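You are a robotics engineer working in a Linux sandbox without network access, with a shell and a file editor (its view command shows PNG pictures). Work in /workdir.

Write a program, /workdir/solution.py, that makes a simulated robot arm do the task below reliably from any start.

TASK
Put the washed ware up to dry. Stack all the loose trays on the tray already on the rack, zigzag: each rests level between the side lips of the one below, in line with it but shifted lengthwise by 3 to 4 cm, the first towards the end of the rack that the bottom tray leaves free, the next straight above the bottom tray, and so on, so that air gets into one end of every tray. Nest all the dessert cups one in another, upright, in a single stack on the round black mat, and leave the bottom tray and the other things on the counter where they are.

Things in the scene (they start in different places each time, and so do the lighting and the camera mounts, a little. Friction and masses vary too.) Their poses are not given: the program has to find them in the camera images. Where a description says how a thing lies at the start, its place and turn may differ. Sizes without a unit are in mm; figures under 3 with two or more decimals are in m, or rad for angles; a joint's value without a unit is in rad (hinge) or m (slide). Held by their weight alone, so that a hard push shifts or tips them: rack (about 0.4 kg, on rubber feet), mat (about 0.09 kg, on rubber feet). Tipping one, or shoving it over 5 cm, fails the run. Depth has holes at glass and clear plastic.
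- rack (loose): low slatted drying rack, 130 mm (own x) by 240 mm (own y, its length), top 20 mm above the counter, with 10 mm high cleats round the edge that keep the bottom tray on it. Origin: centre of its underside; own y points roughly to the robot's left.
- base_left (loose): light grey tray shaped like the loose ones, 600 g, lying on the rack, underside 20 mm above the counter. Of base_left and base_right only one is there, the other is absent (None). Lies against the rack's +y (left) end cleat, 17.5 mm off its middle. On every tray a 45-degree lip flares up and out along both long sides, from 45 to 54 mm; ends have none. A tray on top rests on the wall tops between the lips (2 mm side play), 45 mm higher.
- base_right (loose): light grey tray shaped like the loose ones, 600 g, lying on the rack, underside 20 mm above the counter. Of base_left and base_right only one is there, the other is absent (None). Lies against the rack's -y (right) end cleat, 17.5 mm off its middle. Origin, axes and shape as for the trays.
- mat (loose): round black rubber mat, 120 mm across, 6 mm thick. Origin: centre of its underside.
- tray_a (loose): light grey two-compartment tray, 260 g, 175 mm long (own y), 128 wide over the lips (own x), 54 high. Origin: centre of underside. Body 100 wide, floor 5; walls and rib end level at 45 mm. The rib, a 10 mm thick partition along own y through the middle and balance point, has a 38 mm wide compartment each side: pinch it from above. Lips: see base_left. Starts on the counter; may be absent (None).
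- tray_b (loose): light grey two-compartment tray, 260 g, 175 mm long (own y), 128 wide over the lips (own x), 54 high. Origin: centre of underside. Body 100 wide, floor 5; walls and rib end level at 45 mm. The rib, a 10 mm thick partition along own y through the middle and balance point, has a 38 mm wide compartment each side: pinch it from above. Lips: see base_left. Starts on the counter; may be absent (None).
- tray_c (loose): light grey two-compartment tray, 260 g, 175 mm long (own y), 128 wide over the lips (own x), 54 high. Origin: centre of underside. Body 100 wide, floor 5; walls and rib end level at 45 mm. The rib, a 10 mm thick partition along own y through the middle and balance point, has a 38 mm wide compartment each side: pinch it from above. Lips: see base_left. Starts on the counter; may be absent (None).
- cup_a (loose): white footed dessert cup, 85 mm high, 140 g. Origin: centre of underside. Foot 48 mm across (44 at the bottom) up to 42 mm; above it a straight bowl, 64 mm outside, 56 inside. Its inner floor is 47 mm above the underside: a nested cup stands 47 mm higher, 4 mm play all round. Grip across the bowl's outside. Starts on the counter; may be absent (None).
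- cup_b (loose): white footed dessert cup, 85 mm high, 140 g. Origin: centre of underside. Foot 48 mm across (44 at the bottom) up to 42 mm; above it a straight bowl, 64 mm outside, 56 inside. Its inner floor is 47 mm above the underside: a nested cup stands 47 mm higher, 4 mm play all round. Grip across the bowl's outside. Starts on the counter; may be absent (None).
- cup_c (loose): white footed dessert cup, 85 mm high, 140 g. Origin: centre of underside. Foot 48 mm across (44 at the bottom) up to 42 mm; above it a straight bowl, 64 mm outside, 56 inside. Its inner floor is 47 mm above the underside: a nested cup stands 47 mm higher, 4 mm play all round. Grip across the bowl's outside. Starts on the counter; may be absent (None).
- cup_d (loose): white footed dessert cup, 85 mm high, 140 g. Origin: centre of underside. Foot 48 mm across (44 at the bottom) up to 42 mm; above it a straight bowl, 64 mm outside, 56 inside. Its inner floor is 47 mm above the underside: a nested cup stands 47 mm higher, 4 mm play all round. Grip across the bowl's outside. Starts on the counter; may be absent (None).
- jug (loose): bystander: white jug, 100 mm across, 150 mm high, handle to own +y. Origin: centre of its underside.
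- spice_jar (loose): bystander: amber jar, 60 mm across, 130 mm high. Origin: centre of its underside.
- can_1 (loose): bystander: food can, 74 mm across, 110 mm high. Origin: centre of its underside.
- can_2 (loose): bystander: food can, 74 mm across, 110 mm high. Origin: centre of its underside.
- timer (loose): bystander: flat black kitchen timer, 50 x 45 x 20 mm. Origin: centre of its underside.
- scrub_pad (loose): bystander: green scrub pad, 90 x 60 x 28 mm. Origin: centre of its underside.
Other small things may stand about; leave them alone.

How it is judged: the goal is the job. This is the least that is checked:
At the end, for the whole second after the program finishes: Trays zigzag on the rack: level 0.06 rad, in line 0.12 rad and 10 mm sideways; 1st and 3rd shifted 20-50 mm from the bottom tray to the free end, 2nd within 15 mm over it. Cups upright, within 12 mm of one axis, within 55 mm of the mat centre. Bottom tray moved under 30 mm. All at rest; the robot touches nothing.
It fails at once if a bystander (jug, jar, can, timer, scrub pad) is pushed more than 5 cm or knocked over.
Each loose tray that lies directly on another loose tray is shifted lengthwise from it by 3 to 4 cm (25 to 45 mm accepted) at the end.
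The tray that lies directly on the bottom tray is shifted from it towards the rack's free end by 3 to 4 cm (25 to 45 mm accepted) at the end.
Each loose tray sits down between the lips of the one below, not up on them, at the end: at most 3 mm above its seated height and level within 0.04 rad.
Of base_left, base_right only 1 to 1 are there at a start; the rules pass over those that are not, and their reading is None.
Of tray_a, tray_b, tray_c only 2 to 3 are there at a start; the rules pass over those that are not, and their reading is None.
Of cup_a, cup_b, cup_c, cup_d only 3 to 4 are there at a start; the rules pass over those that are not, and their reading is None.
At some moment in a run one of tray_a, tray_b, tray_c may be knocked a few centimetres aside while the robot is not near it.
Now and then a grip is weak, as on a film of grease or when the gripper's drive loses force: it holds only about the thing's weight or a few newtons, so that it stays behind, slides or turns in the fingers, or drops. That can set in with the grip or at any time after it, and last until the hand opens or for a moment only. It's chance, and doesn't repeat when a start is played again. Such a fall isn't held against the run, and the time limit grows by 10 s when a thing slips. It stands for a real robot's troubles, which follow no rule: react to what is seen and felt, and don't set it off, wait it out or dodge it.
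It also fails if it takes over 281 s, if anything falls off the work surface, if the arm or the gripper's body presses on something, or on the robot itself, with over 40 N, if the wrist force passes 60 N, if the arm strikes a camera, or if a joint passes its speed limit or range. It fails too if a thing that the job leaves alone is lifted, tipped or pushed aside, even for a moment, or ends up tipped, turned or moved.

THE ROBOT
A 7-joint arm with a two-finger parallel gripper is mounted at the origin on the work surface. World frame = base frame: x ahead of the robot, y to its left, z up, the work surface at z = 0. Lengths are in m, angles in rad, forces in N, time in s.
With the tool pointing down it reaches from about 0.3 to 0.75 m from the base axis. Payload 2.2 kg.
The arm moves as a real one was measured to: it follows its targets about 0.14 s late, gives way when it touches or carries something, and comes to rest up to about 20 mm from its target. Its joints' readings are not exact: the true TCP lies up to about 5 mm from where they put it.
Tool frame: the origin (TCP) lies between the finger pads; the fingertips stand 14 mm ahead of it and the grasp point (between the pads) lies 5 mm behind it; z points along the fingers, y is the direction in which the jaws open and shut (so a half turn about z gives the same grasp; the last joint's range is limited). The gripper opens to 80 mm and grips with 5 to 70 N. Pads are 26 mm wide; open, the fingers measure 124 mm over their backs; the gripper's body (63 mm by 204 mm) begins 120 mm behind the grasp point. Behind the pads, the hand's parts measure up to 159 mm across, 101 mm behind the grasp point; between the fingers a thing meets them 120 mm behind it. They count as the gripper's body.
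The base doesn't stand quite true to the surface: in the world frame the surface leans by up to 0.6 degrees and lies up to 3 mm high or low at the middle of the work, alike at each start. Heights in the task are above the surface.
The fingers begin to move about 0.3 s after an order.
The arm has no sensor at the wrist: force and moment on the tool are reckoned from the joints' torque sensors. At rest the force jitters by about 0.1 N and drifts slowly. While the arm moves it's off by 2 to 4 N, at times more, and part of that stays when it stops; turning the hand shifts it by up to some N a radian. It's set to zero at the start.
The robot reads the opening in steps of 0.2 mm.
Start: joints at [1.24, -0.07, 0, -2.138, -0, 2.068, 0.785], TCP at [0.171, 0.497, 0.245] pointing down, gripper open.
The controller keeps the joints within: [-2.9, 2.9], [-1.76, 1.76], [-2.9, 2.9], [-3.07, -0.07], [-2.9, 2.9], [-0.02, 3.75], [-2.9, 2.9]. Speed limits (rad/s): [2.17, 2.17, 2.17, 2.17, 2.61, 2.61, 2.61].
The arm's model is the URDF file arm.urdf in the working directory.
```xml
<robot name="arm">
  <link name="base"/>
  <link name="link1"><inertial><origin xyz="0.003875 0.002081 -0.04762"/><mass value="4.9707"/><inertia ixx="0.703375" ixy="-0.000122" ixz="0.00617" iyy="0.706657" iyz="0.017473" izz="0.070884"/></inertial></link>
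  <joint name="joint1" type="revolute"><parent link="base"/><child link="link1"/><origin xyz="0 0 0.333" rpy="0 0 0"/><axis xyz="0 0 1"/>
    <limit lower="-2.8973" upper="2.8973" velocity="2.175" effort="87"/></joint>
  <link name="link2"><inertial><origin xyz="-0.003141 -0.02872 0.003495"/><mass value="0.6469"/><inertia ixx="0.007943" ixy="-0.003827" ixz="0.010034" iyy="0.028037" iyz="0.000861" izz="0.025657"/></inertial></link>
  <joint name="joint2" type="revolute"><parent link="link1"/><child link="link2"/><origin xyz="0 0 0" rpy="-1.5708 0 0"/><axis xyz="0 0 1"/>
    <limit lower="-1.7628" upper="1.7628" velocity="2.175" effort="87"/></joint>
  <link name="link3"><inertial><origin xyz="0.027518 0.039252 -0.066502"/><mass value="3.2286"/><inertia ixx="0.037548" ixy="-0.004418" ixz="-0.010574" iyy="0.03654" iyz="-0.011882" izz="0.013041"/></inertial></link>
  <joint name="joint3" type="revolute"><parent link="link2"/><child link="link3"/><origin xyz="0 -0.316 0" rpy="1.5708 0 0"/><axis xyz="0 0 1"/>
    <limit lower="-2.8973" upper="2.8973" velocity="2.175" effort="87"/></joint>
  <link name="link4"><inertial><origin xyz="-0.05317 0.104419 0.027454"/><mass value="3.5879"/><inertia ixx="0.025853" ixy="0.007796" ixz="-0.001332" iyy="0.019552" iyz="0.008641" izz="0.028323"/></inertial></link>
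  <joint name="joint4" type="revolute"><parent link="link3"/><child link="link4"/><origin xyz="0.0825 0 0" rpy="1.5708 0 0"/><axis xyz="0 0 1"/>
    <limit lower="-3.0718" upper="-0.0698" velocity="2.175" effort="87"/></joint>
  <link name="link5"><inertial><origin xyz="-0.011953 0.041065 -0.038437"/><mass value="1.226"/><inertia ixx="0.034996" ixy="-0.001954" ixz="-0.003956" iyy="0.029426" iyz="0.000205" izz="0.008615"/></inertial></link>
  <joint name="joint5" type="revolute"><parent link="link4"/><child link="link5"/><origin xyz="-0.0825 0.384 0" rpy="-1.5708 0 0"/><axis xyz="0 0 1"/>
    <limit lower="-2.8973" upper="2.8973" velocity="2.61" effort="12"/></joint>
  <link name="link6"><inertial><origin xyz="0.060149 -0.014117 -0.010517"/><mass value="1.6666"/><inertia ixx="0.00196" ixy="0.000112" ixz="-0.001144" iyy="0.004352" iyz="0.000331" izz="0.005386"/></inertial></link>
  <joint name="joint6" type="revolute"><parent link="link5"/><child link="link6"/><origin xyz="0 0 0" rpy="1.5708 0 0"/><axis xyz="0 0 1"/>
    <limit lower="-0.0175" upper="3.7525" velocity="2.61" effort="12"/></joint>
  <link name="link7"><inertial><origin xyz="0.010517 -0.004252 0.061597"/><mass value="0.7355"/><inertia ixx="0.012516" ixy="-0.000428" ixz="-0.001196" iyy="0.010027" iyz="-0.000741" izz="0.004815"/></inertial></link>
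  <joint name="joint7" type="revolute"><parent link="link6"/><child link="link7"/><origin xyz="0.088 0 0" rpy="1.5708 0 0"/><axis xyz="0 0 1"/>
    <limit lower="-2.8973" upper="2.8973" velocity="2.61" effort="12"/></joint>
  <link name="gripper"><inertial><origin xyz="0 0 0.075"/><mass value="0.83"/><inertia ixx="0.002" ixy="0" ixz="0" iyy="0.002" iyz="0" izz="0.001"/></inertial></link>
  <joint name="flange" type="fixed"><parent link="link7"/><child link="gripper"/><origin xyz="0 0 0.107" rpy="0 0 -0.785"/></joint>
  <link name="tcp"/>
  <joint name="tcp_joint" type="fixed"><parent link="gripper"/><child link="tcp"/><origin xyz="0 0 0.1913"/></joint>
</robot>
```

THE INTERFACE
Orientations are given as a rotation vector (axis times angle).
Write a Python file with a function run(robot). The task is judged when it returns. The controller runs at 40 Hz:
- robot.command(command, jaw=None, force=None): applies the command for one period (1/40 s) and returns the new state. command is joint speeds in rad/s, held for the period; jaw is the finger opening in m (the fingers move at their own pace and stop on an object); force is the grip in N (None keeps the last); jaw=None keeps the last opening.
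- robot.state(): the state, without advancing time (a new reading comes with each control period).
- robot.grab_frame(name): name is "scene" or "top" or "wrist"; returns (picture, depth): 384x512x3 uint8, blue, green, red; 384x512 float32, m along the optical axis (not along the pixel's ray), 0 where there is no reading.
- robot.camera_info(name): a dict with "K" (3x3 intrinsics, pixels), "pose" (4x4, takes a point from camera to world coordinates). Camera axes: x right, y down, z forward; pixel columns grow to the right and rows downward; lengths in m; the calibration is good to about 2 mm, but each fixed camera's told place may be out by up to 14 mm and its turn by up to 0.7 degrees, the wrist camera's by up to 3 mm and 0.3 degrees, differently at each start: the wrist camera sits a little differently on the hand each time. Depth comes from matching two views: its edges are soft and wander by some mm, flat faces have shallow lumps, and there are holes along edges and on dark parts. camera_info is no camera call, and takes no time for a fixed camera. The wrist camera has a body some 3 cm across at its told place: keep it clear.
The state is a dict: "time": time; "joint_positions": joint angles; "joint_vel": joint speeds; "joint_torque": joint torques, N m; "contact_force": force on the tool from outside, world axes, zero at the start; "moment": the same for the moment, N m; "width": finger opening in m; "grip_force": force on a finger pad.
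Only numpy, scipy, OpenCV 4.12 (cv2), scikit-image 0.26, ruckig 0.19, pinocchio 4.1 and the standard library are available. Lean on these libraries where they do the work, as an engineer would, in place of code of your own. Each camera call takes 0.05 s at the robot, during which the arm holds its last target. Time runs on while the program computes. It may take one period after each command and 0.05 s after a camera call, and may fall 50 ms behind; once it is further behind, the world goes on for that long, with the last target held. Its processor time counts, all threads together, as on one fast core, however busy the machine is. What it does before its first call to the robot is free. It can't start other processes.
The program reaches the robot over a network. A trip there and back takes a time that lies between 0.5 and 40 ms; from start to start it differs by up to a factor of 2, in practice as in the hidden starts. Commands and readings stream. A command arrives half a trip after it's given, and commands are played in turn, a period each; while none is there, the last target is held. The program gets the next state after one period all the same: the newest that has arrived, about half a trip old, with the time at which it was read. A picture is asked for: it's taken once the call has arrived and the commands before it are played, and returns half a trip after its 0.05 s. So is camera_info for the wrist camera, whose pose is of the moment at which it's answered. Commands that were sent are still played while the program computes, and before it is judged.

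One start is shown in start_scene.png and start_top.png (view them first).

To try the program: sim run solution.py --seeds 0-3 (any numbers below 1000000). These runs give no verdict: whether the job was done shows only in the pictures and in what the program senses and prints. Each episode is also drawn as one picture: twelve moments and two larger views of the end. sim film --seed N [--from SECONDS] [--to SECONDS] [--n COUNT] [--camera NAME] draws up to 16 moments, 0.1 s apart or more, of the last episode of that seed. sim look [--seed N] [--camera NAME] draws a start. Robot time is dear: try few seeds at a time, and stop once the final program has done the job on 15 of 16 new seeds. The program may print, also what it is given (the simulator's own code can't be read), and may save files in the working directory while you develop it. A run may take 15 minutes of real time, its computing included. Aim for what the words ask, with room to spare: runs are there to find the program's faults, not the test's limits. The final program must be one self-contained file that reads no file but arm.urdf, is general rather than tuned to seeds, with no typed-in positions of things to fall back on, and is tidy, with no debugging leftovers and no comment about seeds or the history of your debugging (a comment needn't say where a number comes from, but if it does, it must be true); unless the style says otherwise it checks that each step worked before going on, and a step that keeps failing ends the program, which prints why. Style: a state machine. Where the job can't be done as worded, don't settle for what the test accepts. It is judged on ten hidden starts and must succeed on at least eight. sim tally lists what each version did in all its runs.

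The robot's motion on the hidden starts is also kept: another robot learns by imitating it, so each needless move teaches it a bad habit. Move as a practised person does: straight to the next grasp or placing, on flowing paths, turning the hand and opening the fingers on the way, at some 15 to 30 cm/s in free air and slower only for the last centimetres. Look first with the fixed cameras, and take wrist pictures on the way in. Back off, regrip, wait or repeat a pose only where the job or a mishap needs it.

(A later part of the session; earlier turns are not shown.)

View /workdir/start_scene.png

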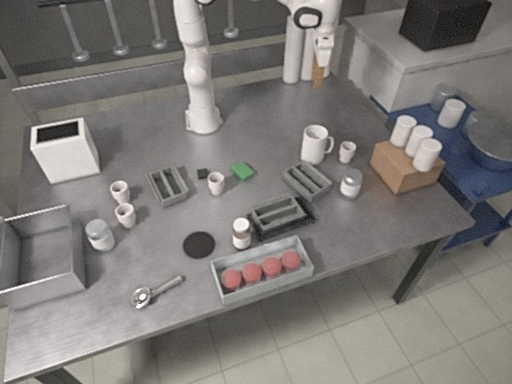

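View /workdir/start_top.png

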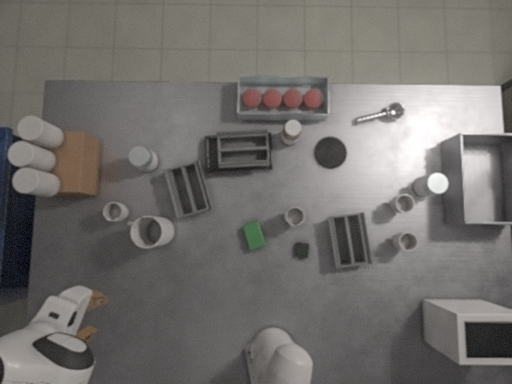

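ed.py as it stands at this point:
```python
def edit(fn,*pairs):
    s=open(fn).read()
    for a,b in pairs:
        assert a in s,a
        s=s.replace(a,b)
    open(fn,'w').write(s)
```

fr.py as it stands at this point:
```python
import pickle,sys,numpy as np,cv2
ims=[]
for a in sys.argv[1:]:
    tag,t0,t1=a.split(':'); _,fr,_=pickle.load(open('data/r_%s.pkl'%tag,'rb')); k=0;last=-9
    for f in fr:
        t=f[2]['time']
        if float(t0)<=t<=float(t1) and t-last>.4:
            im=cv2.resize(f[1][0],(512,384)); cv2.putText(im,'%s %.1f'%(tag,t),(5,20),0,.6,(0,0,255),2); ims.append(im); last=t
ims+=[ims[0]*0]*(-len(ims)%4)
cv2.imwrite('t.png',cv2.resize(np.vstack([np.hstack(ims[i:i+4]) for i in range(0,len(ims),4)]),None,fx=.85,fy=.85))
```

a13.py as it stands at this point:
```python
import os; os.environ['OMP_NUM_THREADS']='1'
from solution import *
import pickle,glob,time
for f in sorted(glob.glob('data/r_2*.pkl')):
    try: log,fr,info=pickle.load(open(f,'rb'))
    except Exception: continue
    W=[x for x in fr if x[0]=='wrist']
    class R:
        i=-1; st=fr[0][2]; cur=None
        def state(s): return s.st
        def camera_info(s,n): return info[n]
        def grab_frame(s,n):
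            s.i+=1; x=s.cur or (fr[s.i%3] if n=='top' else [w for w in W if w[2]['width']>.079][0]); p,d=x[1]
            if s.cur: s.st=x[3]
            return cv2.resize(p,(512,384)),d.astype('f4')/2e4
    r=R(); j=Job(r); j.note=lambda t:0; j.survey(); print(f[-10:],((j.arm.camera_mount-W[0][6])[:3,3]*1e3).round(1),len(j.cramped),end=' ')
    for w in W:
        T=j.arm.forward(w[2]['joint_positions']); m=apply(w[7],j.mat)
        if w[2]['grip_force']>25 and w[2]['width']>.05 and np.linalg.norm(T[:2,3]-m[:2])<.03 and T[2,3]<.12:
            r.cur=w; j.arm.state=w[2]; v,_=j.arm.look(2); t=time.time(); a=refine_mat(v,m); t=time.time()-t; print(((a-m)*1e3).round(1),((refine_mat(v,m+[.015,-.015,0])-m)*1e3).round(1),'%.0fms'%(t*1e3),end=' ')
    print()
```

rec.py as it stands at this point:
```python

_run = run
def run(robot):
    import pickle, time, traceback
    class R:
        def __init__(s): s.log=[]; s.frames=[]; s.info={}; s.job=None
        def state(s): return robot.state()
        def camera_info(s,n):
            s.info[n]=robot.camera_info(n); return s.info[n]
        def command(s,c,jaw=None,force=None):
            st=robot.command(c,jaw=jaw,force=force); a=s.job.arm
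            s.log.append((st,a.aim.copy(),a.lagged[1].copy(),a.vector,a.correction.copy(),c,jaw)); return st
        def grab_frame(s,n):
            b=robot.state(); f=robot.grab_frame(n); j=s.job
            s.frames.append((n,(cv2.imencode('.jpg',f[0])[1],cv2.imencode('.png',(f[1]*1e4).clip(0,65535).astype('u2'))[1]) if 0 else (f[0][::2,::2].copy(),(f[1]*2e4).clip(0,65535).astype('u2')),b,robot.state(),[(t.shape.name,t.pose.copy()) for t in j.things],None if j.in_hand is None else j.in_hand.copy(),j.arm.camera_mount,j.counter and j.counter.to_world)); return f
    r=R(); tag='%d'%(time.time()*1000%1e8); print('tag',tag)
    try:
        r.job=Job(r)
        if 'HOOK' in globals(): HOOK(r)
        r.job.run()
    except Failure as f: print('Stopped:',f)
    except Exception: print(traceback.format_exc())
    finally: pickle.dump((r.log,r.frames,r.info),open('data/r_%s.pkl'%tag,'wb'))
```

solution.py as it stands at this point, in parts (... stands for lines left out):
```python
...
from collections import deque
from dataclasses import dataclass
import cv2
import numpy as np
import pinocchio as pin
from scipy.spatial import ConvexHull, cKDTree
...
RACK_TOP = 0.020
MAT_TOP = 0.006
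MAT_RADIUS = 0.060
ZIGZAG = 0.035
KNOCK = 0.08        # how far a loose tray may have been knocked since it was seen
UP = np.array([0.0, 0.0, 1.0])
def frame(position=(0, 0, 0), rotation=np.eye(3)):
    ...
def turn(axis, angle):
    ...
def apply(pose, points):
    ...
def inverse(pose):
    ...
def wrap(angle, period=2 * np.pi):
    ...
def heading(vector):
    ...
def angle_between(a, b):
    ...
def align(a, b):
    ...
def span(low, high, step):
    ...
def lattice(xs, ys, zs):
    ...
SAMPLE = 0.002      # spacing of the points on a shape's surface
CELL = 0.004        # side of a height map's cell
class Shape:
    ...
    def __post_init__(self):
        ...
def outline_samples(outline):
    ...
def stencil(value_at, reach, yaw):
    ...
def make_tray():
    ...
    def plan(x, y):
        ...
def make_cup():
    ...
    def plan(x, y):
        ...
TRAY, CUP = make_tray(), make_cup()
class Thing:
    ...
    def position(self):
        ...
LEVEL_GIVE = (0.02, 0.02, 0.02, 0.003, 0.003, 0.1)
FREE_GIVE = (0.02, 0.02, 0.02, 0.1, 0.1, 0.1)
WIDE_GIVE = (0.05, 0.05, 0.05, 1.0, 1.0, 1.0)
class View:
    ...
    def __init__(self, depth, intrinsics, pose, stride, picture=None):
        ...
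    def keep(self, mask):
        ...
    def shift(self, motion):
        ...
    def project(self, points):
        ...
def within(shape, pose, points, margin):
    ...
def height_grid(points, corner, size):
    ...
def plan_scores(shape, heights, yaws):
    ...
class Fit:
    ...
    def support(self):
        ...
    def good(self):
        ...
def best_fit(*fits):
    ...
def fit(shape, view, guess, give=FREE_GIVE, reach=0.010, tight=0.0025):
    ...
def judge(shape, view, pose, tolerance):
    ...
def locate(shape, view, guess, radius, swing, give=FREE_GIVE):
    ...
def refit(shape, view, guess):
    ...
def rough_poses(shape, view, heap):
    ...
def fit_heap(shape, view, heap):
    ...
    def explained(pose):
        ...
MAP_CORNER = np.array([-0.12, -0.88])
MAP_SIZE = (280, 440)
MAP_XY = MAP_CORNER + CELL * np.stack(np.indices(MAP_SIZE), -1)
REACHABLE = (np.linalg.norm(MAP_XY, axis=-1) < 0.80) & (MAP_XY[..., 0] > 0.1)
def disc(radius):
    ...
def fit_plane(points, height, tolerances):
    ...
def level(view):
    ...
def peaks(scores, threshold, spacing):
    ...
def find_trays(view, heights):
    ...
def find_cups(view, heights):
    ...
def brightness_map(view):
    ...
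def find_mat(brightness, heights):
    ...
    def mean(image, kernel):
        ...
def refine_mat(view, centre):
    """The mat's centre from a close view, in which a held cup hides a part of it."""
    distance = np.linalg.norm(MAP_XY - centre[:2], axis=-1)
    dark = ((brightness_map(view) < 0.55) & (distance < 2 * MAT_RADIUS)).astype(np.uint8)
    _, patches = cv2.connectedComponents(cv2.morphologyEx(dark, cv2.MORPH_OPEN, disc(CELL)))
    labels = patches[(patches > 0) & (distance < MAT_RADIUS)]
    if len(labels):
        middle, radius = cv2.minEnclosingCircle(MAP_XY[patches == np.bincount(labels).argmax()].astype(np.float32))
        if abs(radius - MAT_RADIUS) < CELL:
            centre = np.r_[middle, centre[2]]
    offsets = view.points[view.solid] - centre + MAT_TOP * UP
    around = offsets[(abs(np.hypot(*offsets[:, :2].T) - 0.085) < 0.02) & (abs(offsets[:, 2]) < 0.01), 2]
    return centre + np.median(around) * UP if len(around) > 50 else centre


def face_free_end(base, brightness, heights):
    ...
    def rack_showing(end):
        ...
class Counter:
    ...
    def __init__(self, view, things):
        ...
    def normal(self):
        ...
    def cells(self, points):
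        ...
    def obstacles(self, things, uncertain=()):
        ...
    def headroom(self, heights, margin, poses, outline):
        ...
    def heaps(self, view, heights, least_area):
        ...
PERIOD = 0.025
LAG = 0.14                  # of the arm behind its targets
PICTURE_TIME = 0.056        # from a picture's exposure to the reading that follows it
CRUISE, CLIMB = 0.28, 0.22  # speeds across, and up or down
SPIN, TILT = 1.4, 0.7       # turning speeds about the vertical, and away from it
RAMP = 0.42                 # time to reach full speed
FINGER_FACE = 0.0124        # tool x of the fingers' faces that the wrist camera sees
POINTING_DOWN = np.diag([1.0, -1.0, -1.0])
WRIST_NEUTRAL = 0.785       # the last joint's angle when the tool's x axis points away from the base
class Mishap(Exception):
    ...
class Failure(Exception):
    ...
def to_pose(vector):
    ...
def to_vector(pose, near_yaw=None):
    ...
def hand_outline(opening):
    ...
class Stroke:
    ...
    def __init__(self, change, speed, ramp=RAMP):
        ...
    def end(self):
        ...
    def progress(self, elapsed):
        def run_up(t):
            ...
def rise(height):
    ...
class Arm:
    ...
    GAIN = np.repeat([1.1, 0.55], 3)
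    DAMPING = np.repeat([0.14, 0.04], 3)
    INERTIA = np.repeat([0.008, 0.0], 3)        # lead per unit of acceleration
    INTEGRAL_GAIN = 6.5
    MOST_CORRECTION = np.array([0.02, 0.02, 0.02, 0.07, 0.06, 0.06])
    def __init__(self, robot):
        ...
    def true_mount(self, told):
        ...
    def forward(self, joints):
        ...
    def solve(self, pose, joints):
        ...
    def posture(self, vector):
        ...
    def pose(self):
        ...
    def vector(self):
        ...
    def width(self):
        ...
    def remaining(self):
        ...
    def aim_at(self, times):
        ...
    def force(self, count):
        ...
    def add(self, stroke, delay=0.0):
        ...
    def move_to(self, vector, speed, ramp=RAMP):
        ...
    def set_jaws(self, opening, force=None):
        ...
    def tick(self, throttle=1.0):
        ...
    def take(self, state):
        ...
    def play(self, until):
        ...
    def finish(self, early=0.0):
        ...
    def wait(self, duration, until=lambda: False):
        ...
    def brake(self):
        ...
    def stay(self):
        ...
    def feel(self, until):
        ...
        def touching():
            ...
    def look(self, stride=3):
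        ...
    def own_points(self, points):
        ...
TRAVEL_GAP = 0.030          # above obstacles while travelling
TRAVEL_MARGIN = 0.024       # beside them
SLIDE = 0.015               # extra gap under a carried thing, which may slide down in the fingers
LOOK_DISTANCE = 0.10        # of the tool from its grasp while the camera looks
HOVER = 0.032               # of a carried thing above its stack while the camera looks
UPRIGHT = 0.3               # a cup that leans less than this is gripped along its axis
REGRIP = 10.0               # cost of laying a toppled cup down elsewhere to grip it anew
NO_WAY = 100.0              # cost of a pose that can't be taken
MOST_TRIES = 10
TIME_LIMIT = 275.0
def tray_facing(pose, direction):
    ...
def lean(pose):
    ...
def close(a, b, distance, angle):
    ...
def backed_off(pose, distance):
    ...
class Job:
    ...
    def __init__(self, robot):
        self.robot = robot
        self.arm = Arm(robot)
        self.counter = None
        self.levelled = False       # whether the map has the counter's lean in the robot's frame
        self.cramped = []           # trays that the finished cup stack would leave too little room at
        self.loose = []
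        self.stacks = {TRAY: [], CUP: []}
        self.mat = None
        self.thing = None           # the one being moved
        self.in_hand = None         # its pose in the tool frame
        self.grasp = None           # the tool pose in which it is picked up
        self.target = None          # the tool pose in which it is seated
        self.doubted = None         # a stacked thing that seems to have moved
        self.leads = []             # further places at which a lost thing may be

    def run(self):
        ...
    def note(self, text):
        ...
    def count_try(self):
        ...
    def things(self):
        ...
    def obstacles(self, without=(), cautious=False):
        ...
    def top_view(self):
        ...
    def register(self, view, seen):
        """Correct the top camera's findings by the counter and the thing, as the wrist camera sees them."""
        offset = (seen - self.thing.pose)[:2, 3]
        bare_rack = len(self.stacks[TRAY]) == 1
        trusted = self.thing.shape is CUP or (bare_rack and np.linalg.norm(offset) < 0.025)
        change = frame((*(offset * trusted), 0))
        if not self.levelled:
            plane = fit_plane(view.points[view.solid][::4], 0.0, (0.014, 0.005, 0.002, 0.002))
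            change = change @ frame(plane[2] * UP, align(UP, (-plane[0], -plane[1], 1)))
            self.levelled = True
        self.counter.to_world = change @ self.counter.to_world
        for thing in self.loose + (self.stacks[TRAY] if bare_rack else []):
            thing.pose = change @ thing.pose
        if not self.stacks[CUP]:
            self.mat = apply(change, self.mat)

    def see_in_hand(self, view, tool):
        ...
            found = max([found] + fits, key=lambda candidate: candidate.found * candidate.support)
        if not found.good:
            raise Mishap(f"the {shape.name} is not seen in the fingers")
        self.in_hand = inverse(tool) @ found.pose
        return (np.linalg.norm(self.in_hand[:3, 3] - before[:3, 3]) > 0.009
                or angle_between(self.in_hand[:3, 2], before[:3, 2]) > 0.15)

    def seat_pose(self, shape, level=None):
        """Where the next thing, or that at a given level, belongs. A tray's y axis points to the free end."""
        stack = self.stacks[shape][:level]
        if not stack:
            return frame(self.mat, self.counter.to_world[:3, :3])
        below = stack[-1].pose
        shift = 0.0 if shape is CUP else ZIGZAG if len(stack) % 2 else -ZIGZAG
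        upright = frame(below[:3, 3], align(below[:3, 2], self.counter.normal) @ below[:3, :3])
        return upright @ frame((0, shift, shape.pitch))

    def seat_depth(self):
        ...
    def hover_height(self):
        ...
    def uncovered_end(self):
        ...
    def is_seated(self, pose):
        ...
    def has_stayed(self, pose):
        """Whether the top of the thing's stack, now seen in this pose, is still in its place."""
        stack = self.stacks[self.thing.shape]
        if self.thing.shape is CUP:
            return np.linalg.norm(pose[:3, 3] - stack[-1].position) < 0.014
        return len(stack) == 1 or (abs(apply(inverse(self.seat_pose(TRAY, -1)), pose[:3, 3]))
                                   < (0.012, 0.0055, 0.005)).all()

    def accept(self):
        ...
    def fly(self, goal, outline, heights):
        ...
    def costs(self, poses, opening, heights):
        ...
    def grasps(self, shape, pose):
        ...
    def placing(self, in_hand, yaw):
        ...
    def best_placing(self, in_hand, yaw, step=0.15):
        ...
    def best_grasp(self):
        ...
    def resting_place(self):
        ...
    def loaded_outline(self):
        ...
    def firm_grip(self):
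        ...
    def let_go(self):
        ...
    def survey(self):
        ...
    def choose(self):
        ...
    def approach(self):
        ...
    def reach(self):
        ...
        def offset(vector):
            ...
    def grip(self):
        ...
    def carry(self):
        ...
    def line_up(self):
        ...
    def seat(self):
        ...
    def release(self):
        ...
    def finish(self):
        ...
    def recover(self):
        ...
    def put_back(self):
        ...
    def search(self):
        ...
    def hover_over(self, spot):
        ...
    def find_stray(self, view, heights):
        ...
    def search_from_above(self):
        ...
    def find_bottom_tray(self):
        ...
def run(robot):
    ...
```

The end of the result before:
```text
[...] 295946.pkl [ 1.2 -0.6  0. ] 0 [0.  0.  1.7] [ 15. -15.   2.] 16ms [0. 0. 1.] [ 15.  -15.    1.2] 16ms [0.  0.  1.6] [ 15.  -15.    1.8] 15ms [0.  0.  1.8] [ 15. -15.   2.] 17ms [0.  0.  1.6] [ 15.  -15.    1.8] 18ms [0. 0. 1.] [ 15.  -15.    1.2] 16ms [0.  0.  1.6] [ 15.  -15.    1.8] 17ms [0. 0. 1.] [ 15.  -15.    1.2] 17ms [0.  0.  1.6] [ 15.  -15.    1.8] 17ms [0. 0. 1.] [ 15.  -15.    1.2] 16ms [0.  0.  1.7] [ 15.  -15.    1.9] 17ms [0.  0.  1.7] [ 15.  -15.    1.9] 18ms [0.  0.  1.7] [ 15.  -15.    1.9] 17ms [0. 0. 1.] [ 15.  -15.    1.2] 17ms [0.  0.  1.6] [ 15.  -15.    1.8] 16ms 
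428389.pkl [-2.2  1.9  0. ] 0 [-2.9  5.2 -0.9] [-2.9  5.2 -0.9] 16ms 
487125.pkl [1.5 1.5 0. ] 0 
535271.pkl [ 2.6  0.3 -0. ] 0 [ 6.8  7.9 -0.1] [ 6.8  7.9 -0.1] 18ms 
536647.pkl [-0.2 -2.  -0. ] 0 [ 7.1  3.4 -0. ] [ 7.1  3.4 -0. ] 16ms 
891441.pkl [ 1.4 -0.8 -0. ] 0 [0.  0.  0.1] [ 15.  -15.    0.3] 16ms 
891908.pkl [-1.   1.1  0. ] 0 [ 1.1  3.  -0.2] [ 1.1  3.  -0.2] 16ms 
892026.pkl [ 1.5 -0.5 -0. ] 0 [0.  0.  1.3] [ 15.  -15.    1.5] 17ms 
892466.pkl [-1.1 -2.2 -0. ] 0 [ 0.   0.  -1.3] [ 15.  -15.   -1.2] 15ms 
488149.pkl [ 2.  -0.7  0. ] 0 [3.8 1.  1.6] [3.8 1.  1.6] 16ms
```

```bash
cd /workdir; sed -i 's/t=time.time(); a=refine_mat(v,m);/B=brightness_map(v); c=np.round((m[:2]-MAP_CORNER)\/CELL).astype(int); b=B[c[0]-32:c[0]+32,c[1]-32:c[1]+32]; IM.append(cv2.resize(np.dstack([b*160,b*160,np.where(b<.55,255,b*160)]).clip(0,255).astype("u1"),None,fx=4,fy=4,interpolation=0)); t=time.time(); a=refine_mat(v,m);/; s/^import pickle,glob,time/import pickle,glob,time; IM=[]/' a13.py; sed -i "s/end=' ')\$/end=' ')/; s/%(t\*1e3),end=' ')/%(t*1e3),end=' '); break/" a13.py; echo "IM+=[IM[0]*0]*(-len(IM)%6); cv2.imwrite('t.png',np.vstack([np.hstack(IM[i:i+6]) for i in range(0,len(IM),6)]))" >> a13.py; python3 a13.py >/dev/null
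```

View /workdir/t.png

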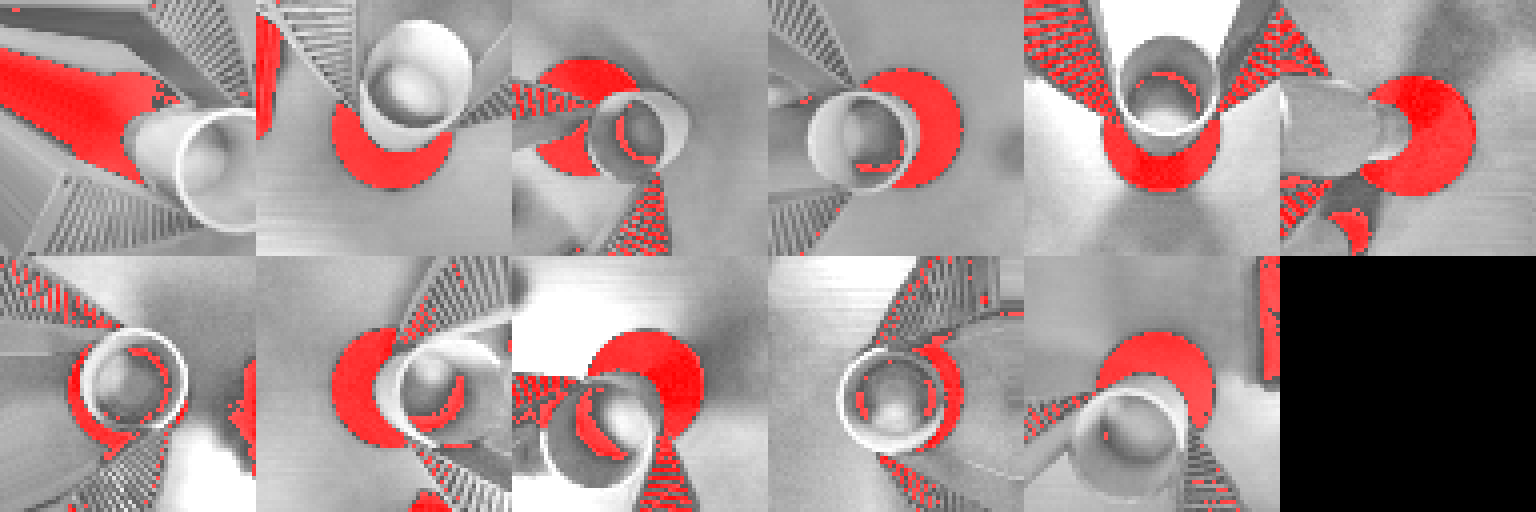

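```bash
cd /workdir; python3 - <<'E'
from ed import edit
edit('solution.py',("""    distance = np.linalg.norm(MAP_XY - centre[:2], axis=-1)
""","""    _, (depth,) = view.project(centre[None])
    view.picture[(view.depth > 0) & (view.depth < depth - 0.04)] = np.median(view.picture[::8, ::8])
    distance = np.linalg.norm(MAP_XY - centre[:2], axis=-1)
"""),("    view.picture[(view.depth > 0) & (view.depth < depth - 0.04)] = np.median(view.picture[::8, ::8])\n","    near = (view.depth > 0) & (view.depth < depth - 0.04)\n    view.picture = np.where(near[..., None], np.uint8(np.median(view.picture[::8, ::8])), view.picture)\n"))
E
python3 a13.py | cut -c1-90; cat > hook2.py <<'E'

def HOOK(r):
    job=r.job; acc=job.accept; done=[]; hs=job.has_stayed
    def accept():
        acc(); T=job.stacks[TRAY]
        if len(T)==3 and not done and any(t.shape is TRAY for t in job.loose):
            done.append(1); print('   FAKE shift')
            for t in T[:2]: t.pose=t.pose@frame((0,.011,0))
    def stayed(p):
        if job.thing.shape is TRAY and len(job.stacks[TRAY])>1: print('      stayed?',(apply(inverse(job.seat_pose(TRAY,-1)),p[:3,3])*1e3).round(1))
        return hs(p)
    job.accept=accept; job.has_stayed=stayed
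E
sed -i 's/r.job=Job(r)/r.job=Job(robot); r.job.robot=r.job.arm.robot=r/' rec.py; cat solution.py rec.py hook2.py > dev.py; sim run dev.py --seeds 1002-1005 | grep -v printed
```

```text
295552.pkl [-0.2 -0.4  0. ] 0 [ 0.   0.  -4.5] [ 15.  -15.    0.8] 17ms 
295760.pkl [ 0.5 -0.6  0. ] 0 [-1.4  5.7 -0.3] [-1.4  5.7 -0.3] 19ms 
295811.pkl [-0.9 -0.3 -0. ] 0 
295946.pkl [ 1.2 -0.6  0. ] 0 [0.  0.  1.7] [ 15. -15.   2.] 17ms 
428389.pkl [-2.2  1.9  0. ] 0 [-2.9  5.2 -0.9] [-2.9  5.2 -0.9] 20ms 
487125.pkl [1.5 1.5 0. ] 0 
535271.pkl [ 2.6  0.3 -0. ] 0 [ 6.8  7.9 -0.1] [ 6.8  7.9 -0.1] 18ms 
536647.pkl [-0.2 -2.  -0. ] 0 [ 6.   2.3 -0. ] [ 4.  -0.9 -0.1] 18ms 
891441.pkl [ 1.4 -0.8 -0. ] 0 [0.  0.  0.1] [ 15.  -15.    0.3] 17ms 
891908.pkl [-1.   1.1  0. ] 0 [ 1.1  3.  -0.2] [ 1.1  3.  -0.2] 18ms 
892026.pkl [ 1.5 -0.5 -0. ] 0 [-0.5  5.2  1.3] [-0.3  5.   1.3] 18ms 
892466.pkl [-1.1 -2.2 -0. ] 0 [ 0.   0.  -1.3] [ 15.  -15.   -1.2] 18ms 
488149.pkl [ 2.  -0.7  0. ] 0 [3.8 1.  1.6] [3.8 1.  1.6] 17ms 
seed 1002: ran (103.52 s, 0.9 s of it while the program computed)
  peaks (forces smoothed over 0.04 s; joint_speed as a share of its limit): {'wrist_N': 7.68, 'joint_speed': 0.57}
    tag 21821274
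       0.0 s  found 3 loose trays and 4 cups
      10.2 s  a cup is in its place, off by [ 0.5  0.8 -0.3] mm
      16.8 s  a cup is in its place, off by [ 1.2 -0.8  0.7] mm
      25.3 s  a cup is in its place, off by [ 1.8  0.4 -1.3] mm
      33.1 s  a cup is in its place, off by [ 1.5  0.1 -1.1] mm
      40.6 s  a tray is in its place, off by [-0.4  2.9 -0.1] mm
          stayed? [-0.4  1.6  0.6]
      49.4 s  a tray is in its place, off by [ 0.2 -1.2  0.8] mm
       FAKE shift
          stayed? [  1.  -19.5  -0.7]
      56.9 s  the top of the tray stack is not where it was
      64.1 s  found the tray at [ 0.681 -0.081  0.115], leaning 0.01 rad
      69.9 s  the top of the tray stack is not where it was
      76.2 s  found the tray at [ 0.68  -0.112  0.07 ], leaning 0.01 rad
      82.9 s  a tray is in its place, off by [-0.4  2.1  1.4] mm
          stayed? [-0.9  0.8  0.6]
      91.6 s  a tray is in its place, off by [-0.  -1.7  0.8] mm
          stayed? [-0.2  0.2 -0.5]
     101.4 s  a tray is in its place, off by [ 0.8  1.4 -0.3] mm
     101.9 s  all trays and cups are stacked
seed 1003: ran (103.95 s, 0.96 s of it while the program computed)
  peaks (forces smoothed over 0.04 s; joint_speed as a share of its limit): {'wrist_N': 7.16, 'joint_speed': 0.7}
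    tag 21821319
       0.0 s  found 3 loose trays and 4 cups
       9.8 s  a cup is in its place, off by [-0.8  1.1 -1.1] mm
      17.4 s  a cup is in its place, off by [ 1.2 -1.7  0.5] mm
      25.6 s  a cup is in its place, off by [ 0.1 -0.8 -1.3] mm
      34.1 s  a cup is in its place, off by [ 0.3 -0.3 -1.1] mm
      41.6 s  a tray is in its place, off by [ 1.8 -0.2  0. ] mm
      44.4 s  the tray has moved
          stayed? [ 1.4 -0.4 -0.8]
      51.5 s  a tray is in its place, off by [ 0.2 -0.7  1. ] mm
       FAKE shift
      55.1 s  the tray slips
          stayed? [  1.4 -11.9   0.3]
      61.2 s  the top of the tray stack is not where it was
      66.9 s  found the tray at [ 0.587 -0.024  0.111], leaning 0.01 rad
          stayed? [  1.7 -11.5  -0.4]
      71.3 s  the top of the tray stack is not where it was
      76.7 s  found the tray at [0.584 0.01  0.065], leaning 0.01 rad
      84.5 s  a tray is in its place, off by [ 1.4 -0.3 -1.8] mm
          stayed? [ 0.6 -0.3 -1.1]
      93.6 s  a tray is in its place, off by [ 1.3 -0.7 -0.6] mm
          stayed? [ 1.9 -1.   0.2]
     101.8 s  a tray is in its place, off by [1.8 1.5 0.6] mm
     102.3 s  all trays and cups are stacked
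seed 1004: ran (92.94 s, 0.88 s of it while the program computed)
  peaks (forces smoothed over 0.04 s; joint_speed as a share of its limit): {'wrist_N': 5.83, 'joint_speed': 0.7}
    tag 21821313
       0.0 s  found 3 loose trays and 3 cups
       8.5 s  a cup is in its place, off by [0.4 0.4 0.3] mm
      16.5 s  a cup is in its place, off by [ 1.2 -1.4 -1.4] mm
      27.4 s  a cup is in its place, off by [ 1.1 -0.1  0.3] mm
      35.3 s  a tray is in its place, off by [-0.4  0.8 -0.4] mm
          stayed? [-1.2 -0.6  0.3]
      43.6 s  a tray is in its place, off by [-1.9 -1.1  0.9] mm
       FAKE shift
      46.0 s  the tray has moved
          stayed? [ -1.6 -10.1  -0.7]
      50.7 s  the top of the tray stack is not where it was
      56.7 s  found the tray at [0.618 0.042 0.115], leaning 0.01 rad
          stayed? [ -2.  -11.1   0.4]
      61.6 s  the top of the tray stack is not where it was
      67.0 s  found the tray at [0.614 0.01  0.07 ], leaning 0.01 rad
      73.8 s  a tray is in its place, off by [-0.6  1.   1.2] mm
          stayed? [-1.2 -0.2  0.4]
      82.2 s  a tray is in its place, off by [-1.7 -1.4 -0.6] mm
          stayed? [-1.4  0.5 -0.7]
      90.8 s  a tray is in its place, off by [-0.8  1.8  1.5] mm
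      91.3 s  all trays and cups are stacked
seed 1005: ran (88.98 s, 0.85 s of it while the program computed)
  peaks (forces smoothed over 0.04 s; joint_speed as a share of its limit): {'wrist_N': 7.78, 'joint_speed': 0.63}
    tag 21821290
       0.0 s  found 3 loose trays and 3 cups
      10.1 s  a cup is in its place, off by [ 1.2 -1.6 -1.9] mm
      16.5 s  a cup is in its place, off by [ 0.3 -1.9  0.5] mm
      24.1 s  a cup is in its place, off by [-0.2 -1.7 -0.9] mm
      32.3 s  a tray is in its place, off by [-0.7  1.6 -1. ] mm
          stayed? [-1.7  2.6  0.6]
      40.5 s  a tray is in its place, off by [-1.4 -1.9 -0.2] mm
       FAKE shift
          stayed? [ -0.9 -13.6  -0.5]
      47.0 s  the top of the tray stack is not where it was
      52.7 s  found the tray at [0.524 0.132 0.111], leaning 0.01 rad
          stayed? [-2.5 -8.4  0.7]
      57.6 s  the top of the tray stack is not where it was
      63.5 s  found the tray at [0.525 0.098 0.066], leaning 0.01 rad
      69.7 s  a tray is in its place, off by [-0.9  2.1  0.5] mm
          stayed? [-2.2  3.   0.2]
      78.0 s  a tray is in its place, off by [-1.4 -1.1 -1.3] mm
          stayed? [-0.8 -2.1  0.3]
      86.9 s  a tray is in its place, off by [-1.1  2.5 -1.5] mm
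      87.3 s  all trays and cups are stacked
seed 1002 drawn, picture: /workdir/pics/film_87_1002.png
seed 1003 drawn, picture: /workdir/pics/film_87_1003.png
seed 1004 drawn, picture: /workdir/pics/film_87_1004.png
seed 1005 drawn, picture: /workdir/pics/film_87_1005.png
4 run
```

```bash
cd /workdir; python3 - <<'E'
from solution import *
import pickle
log,fr,info=pickle.load(open('data/r_21821274.pkl','rb')); last=None
for f in fr:
    if f[2]['time']>39 and f[0]=='wrist':
        c=sorted([(p[:3,3]*1e3).round(0).astype(int).tolist() for n,p in f[4] if n=='tray' and p[2,3]>.012],key=lambda x:x[2])
        if c!=last: print('%.1f'%f[2]['time'],c)
        last=c
E
python3 fr.py 21821274:45:77
```

View /workdir/t.png

```text
40.5 [[683, -86, 24], [681, -121, 70]]
42.7 [[683, -86, 24], [682, -124, 69]]
49.3 [[683, -86, 24], [682, -123, 70], [681, -88, 115]]
52.2 [[682, -97, 24], [681, -134, 70], [681, -87, 116]]
64.8 [[682, -97, 24], [681, -134, 70], [681, -81, 115]]
66.9 [[682, -97, 24], [681, -134, 70], [681, -82, 115]]
76.1 [[682, -97, 24], [681, -134, 70]]
77.8 [[682, -97, 24], [680, -112, 70]]
79.9 [[682, -97, 24], [682, -115, 71]]
82.8 [[683, -87, 24], [681, -121, 70]]
85.0 [[683, -87, 24], [682, -124, 70]]
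91.5 [[683, -87, 24], [682, -122, 70], [681, -87, 115]]
94.4 [[683, -87, 24], [682, -122, 70], [682, -86, 115]]
101.4 [[683, -87, 24], [682, -122, 70], [682, -88, 114], [680, -122, 160]]
```

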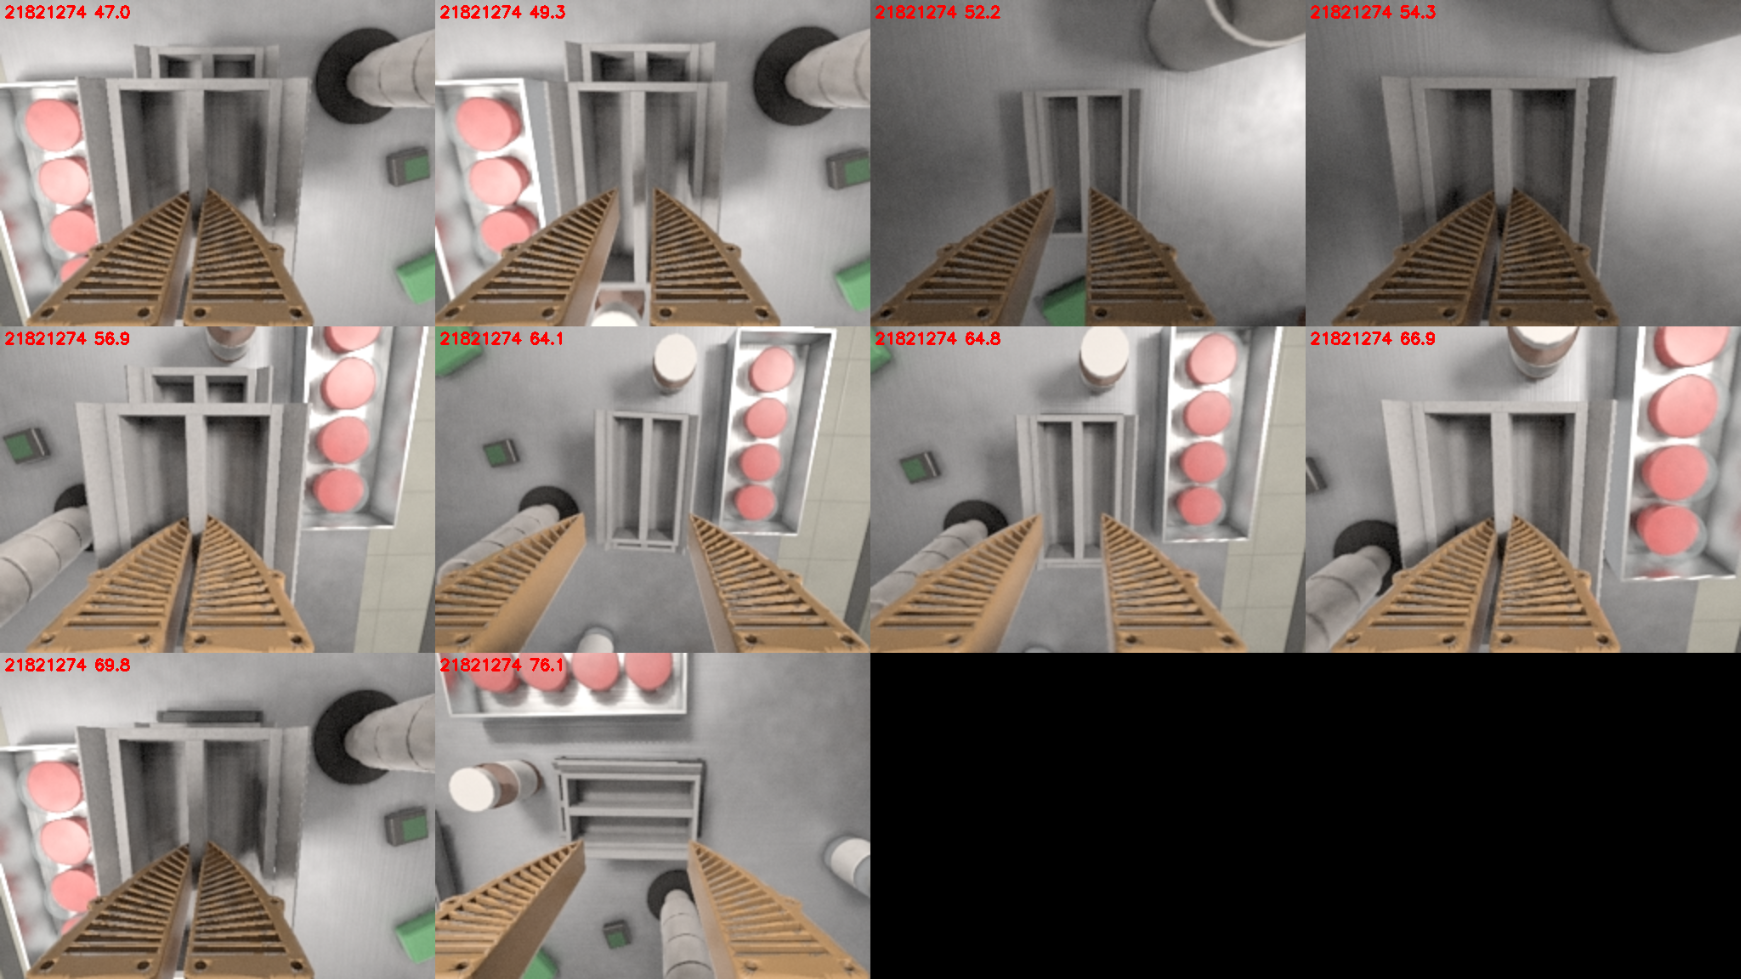

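```bash
cd /workdir; python3 - <<'E'
from ed import edit
edit('solution.py',("shape, level=None)","shape, tier=None)"),("[:level]","[:tier]"),("that at a given level","that of a given tier"),
("        trusted = self.thing.shape is CUP or (bare_rack and np.linalg.norm(offset) < 0.025)\n","        trusted = (self.thing.shape is CUP or bare_rack) and np.linalg.norm(offset) < 0.028     # else it was moved\n"),
("# trays that the finished cup stack would leave too little room at","# trays too near the mat to be picked up beside the cup stack"),
("(0.012, 0.0055, 0.005)","(0.012, 0.005, 0.005)"))
E
awk 'length>120{print FILENAME": "FNR}' solution.py; python3 - <<'E'
import ast,re
s=open('/workdir/solution.py').read(); t=ast.parse(s)
names={n.name for n in ast.walk(t) if isinstance(n,(ast.FunctionDef,ast.ClassDef))}|{n.id for n in ast.walk(t) if isinstance(n,ast.Name) and isinstance(n.ctx,ast.Store)}
print('used once:',[n for n in names if len(re.findall(r'\b'+n+r'\b',s))<2], re.findall('DBG|seed',s))
E
md5sum solution.py; sim run solution.py --seeds 2000-2015 > f2.txt; grep -v "printed\|drawn" f2.txt | sed 's/peaks (.*limit)://; s/is in its place, off by//'
```

```text
used once: ['__post_init__'] []
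f5d0237d28815a54e20664ba4fb2e279  solution.py
seed 2000: ran (51.02 s, 0.58 s of it while the program computed)
   {'wrist_N': 6.67, 'joint_speed': 0.7}
       0.0 s  found 2 loose trays and 4 cups
      10.2 s  a cup  [-0.9  0.8 -0.5] mm
      17.1 s  a cup  [ 0.7 -0.7 -0.2] mm
      24.0 s  a cup  [ 0.9 -1.1  0. ] mm
      32.7 s  a cup  [ 0.2 -1.  -1.4] mm
      40.8 s  a tray  [-0.9  1.9 -0.5] mm
      49.0 s  a tray  [-1.  -1.6 -1.5] mm
      49.5 s  all trays and cups are stacked
seed 2001: ran (45.64 s, 0.53 s of it while the program computed)
   {'wrist_N': 6.09, 'joint_speed': 0.46}
       0.0 s  found 2 loose trays and 3 cups
       8.7 s  a cup  [ 1.4  0.8 -0.2] mm
      15.9 s  a cup  [ 0.8 -0.6 -1.3] mm
      26.6 s  a cup  [ 1.  -0.5  0. ] mm
      35.0 s  a tray  [ 1.2  1.3 -2.2] mm
      43.6 s  a tray  [ 0.5 -1.2  1.2] mm
      44.1 s  all trays and cups are stacked
seed 2002: ran (45.85 s, 0.57 s of it while the program computed)
   {'wrist_N': 6.22, 'joint_speed': 0.68}
       0.0 s  found 2 loose trays and 3 cups
       9.9 s  a cup  [-1.1  0.4 -1.3] mm
      16.5 s  a cup  [-0.1  0.3 -0.1] mm
      24.0 s  a cup  [ 0.7 -0.1 -1.3] mm
      34.4 s  a tray  [ 2.9  1.3 -0.1] mm
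      43.8 s  a tray  [ 0.8 -2.4 -0.5] mm
      44.3 s  all trays and cups are stacked
seed 2003: ran (68.36 s, 0.6 s of it while the program computed)
   {'wrist_N': 6.89, 'joint_speed': 0.6}
       0.0 s  found 3 loose trays and 4 cups
      10.1 s  a cup  [ 0.1  0.2 -1.2] mm
      12.8 s  the cup slips
      19.3 s  a cup  [ 0.6 -0.7 -1.5] mm
      27.4 s  a cup  [ 0.2 -0.6 -1.3] mm
      35.7 s  a cup  [ 0.5 -0.3  0.3] mm
      43.1 s  a tray  [0.1 2.9 1.1] mm
      52.1 s  a tray  [-1.1 -1.1 -1. ] mm
      57.8 s  the grip was lost
      59.0 s  found the tray at [ 0.463  0.263 -0.002], leaning 0.01 rad
      66.3 s  a tray  [-0.1  0.8  1. ] mm
      66.8 s  all trays and cups are stacked
seed 2004: ran (62.63 s, 0.41 s of it while the program computed)
   {'wrist_N': 5.88, 'joint_speed': 0.64}
       0.0 s  found 3 loose trays and 3 cups
      10.3 s  a cup  [ 3.3 -1.3 -0. ] mm
      21.3 s  a cup  [0.9 0.7 0.3] mm
      33.4 s  a cup  [0.6 0.6 0.3] mm
      41.9 s  a tray  [1.3 1.4 0.5] mm
      44.6 s  the tray has moved
      51.4 s  a tray  [ 1.4 -2.4 -0.7] mm
      60.6 s  a tray  [ 1.8  2.1 -1.2] mm
      61.1 s  all trays and cups are stacked
seed 2005: ran (54.03 s, 0.44 s of it while the program computed)
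   {'wrist_N': 6.07, 'joint_speed': 0.67}
       0.0 s  found 2 loose trays and 4 cups
      10.2 s  a cup  [ 0.1 -0.1  0.4] mm
      17.5 s  a cup  [ 0.7 -1.  -1.4] mm
      25.2 s  a cup  [ 0.  -0.3  0. ] mm
      34.3 s  a cup  [ 0.  -0.4 -1.2] mm
      41.7 s  a tray  [-0.3  2.7 -0.2] mm
      44.3 s  the tray has moved
      52.0 s  a tray  [-0.5 -0.2  0.2] mm
      52.5 s  all trays and cups are stacked
seed 2006: ran (61.31 s, 0.62 s of it while the program computed)
   {'wrist_N': 5.39, 'joint_speed': 0.65}
       0.0 s  found 2 loose trays and 4 cups
       8.6 s  a cup  [ 1.9  1.5 -1.5] mm
      12.4 s  the cup slips
      20.0 s  a cup  [ 0.7  0.1 -1.3] mm
      30.4 s  a cup  [ 0.6  0.1 -1.1] mm
      41.5 s  a cup  [-0.3 -0.2  0.1] mm
      49.6 s  a tray  [-1.   1.8  1.1] mm
      52.3 s  the tray has moved
      59.3 s  a tray  [-1.7 -1.3  1. ] mm
      59.8 s  all trays and cups are stacked
seed 2007: ran (48.2 s, 0.53 s of it while the program computed)
   {'wrist_N': 7.17, 'joint_speed': 0.51}
       0.0 s  found 2 loose trays and 3 cups
       8.2 s  a cup  [ 1.9  0.3 -0.1] mm
      18.4 s  a cup  [ 1.3  0.2 -1.3] mm
      29.2 s  a cup  [ 1.2  0.1 -1.5] mm
      36.5 s  a tray  [-1.9 -0.2 -1.1] mm
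      39.3 s  the tray has moved
      46.2 s  a tray  [-0.3  0.5  0.5] mm
      46.7 s  all trays and cups are stacked
seed 2008: ran (56.15 s, 0.49 s of it while the program computed)
   {'wrist_N': 7.71, 'joint_speed': 0.62}
       0.0 s  found 2 loose trays and 4 cups
       7.4 s  a cup  [ 2.7  0.5 -1.6] mm
      15.2 s  a cup  [ 1.2  0.2 -1.3] mm
      26.0 s  a cup  [ 1.3  0.8 -1.6] mm
      36.8 s  a cup  [ 1.2  0.7 -1.3] mm
      45.1 s  a tray  [ 0.8  1.7 -1.1] mm
      47.4 s  the tray has moved
      54.1 s  a tray  [ 0.4 -2.7  0.8] mm
      54.6 s  all trays and cups are stacked
seed 2009: ran (46.83 s, 0.42 s of it while the program computed)
   {'wrist_N': 5.82, 'joint_speed': 0.61}
       0.0 s  found 2 loose trays and 3 cups
       7.8 s  a cup  [ 0.8  1.9 -1.6] mm
      16.5 s  a cup  [ 1.3  0.6 -1.5] mm
      27.7 s  a cup  [ 1.1  0.1 -1.1] mm
      36.0 s  a tray  [ 0.7  1.1 -0.7] mm
      44.8 s  a tray  [ 1.6 -1.5 -0.8] mm
      45.3 s  all trays and cups are stacked
seed 2010: ran (47.83 s, 0.52 s of it while the program computed)
   {'wrist_N': 5.23, 'joint_speed': 0.7}
       0.0 s  found 2 loose trays and 3 cups
       8.1 s  a cup  [-0.8  0.4 -2.2] mm
      16.4 s  a cup  [ 1.   0.4 -1.6] mm
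      27.6 s  a cup  [ 0.6 -0.3  0.1] mm
      35.5 s  a tray  [-0.5  1.1  0.4] mm
      37.8 s  the tray has moved
      45.8 s  a tray  [-0.7 -0.3 -2.4] mm
      46.3 s  all trays and cups are stacked
seed 2011: ran (54.0 s, 0.67 s of it while the program computed)
   {'wrist_N': 8.88, 'joint_speed': 0.67}
       0.0 s  found 3 loose trays and 3 cups
       8.6 s  a cup  [1.2 0.5 0.2] mm
      15.3 s  a cup  [ 1.4  0.8 -1.5] mm
      26.6 s  a cup  [1.6 0.6 0.3] mm
      34.5 s  a tray  [-0.3  2.5  1. ] mm
      43.3 s  a tray  [-0.8 -1.1 -0.8] mm
      45.0 s  the tray has moved
      52.0 s  a tray  [-1.2 -0.1  1.3] mm
      52.5 s  all trays and cups are stacked
seed 2012: ran (57.42 s, 0.6 s of it while the program computed)
   {'wrist_N': 7.94, 'joint_speed': 0.67}
       0.0 s  found 3 loose trays and 3 cups
       8.6 s  a cup  [ 0.2 -0.1 -2. ] mm
      18.7 s  a cup  [1.5 1.1 0.5] mm
      29.9 s  a cup  [1.1 0.6 0.5] mm
      38.3 s  a tray  [ 2.   1.3 -2.4] mm
      46.9 s  a tray  [ 0.2 -1.2  1.1] mm
      55.4 s  a tray  [ 1.9 -0.7  0.2] mm
      55.8 s  all trays and cups are stacked
seed 2013: ran (76.43 s, 0.68 s of it while the program computed)
   {'wrist_N': 5.96, 'joint_speed': 0.67}
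       0.0 s  found 3 loose trays and 3 cups
       8.8 s  a cup  [ 1.9  0.7 -2.3] mm
      12.0 s  the cup slips
      19.2 s  a cup  [0.7 0.2 0. ] mm
      29.0 s  a cup  [-0.  -0.3  0.1] mm
      37.1 s  a tray  [-0.1  2.3  0.1] mm
      41.3 s  the tray slips
      45.5 s  the top of the tray stack is not where it was
      50.7 s  found the tray at [ 0.563 -0.105  0.066], leaning 0.01 rad
      57.9 s  a tray  [ 2.   0.2 -1.2] mm
      65.9 s  a tray  [ 1.2 -1.5  1. ] mm
      74.4 s  a tray  [0.2 0.1 0.7] mm
      74.9 s  all trays and cups are stacked
seed 2014: ran (45.67 s, 0.73 s of it while the program computed)
   {'wrist_N': 6.02, 'joint_speed': 0.64}
       0.0 s  found 2 loose trays and 3 cups
      10.3 s  a cup  [-0.6  0.6  0.1] mm
      17.1 s  a cup  [ 1.1 -1.6 -0.2] mm
      26.3 s  a cup  [ 0.1 -1.  -0.3] mm
      34.2 s  a tray  [0.1 1.  1.2] mm
      43.6 s  a tray  [ 0.7 -0.1  0.1] mm
      44.1 s  all trays and cups are stacked
seed 2015: ran (44.69 s, 0.57 s of it while the program computed)
   {'wrist_N': 5.96, 'joint_speed': 0.7}
       0.0 s  found 2 loose trays and 3 cups
      10.1 s  a cup  [ 0.  1. -1.] mm
      17.4 s  a cup  [ 0.1 -0.3 -0.1] mm
      24.9 s  a cup  [ 0.9 -0.  -1.5] mm
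      33.8 s  a tray  [-2.1  2.2 -0.3] mm
      42.6 s  a tray  [-1.7 -0.2  0.6] mm
      43.1 s  all trays and cups are stacked
16 run
```

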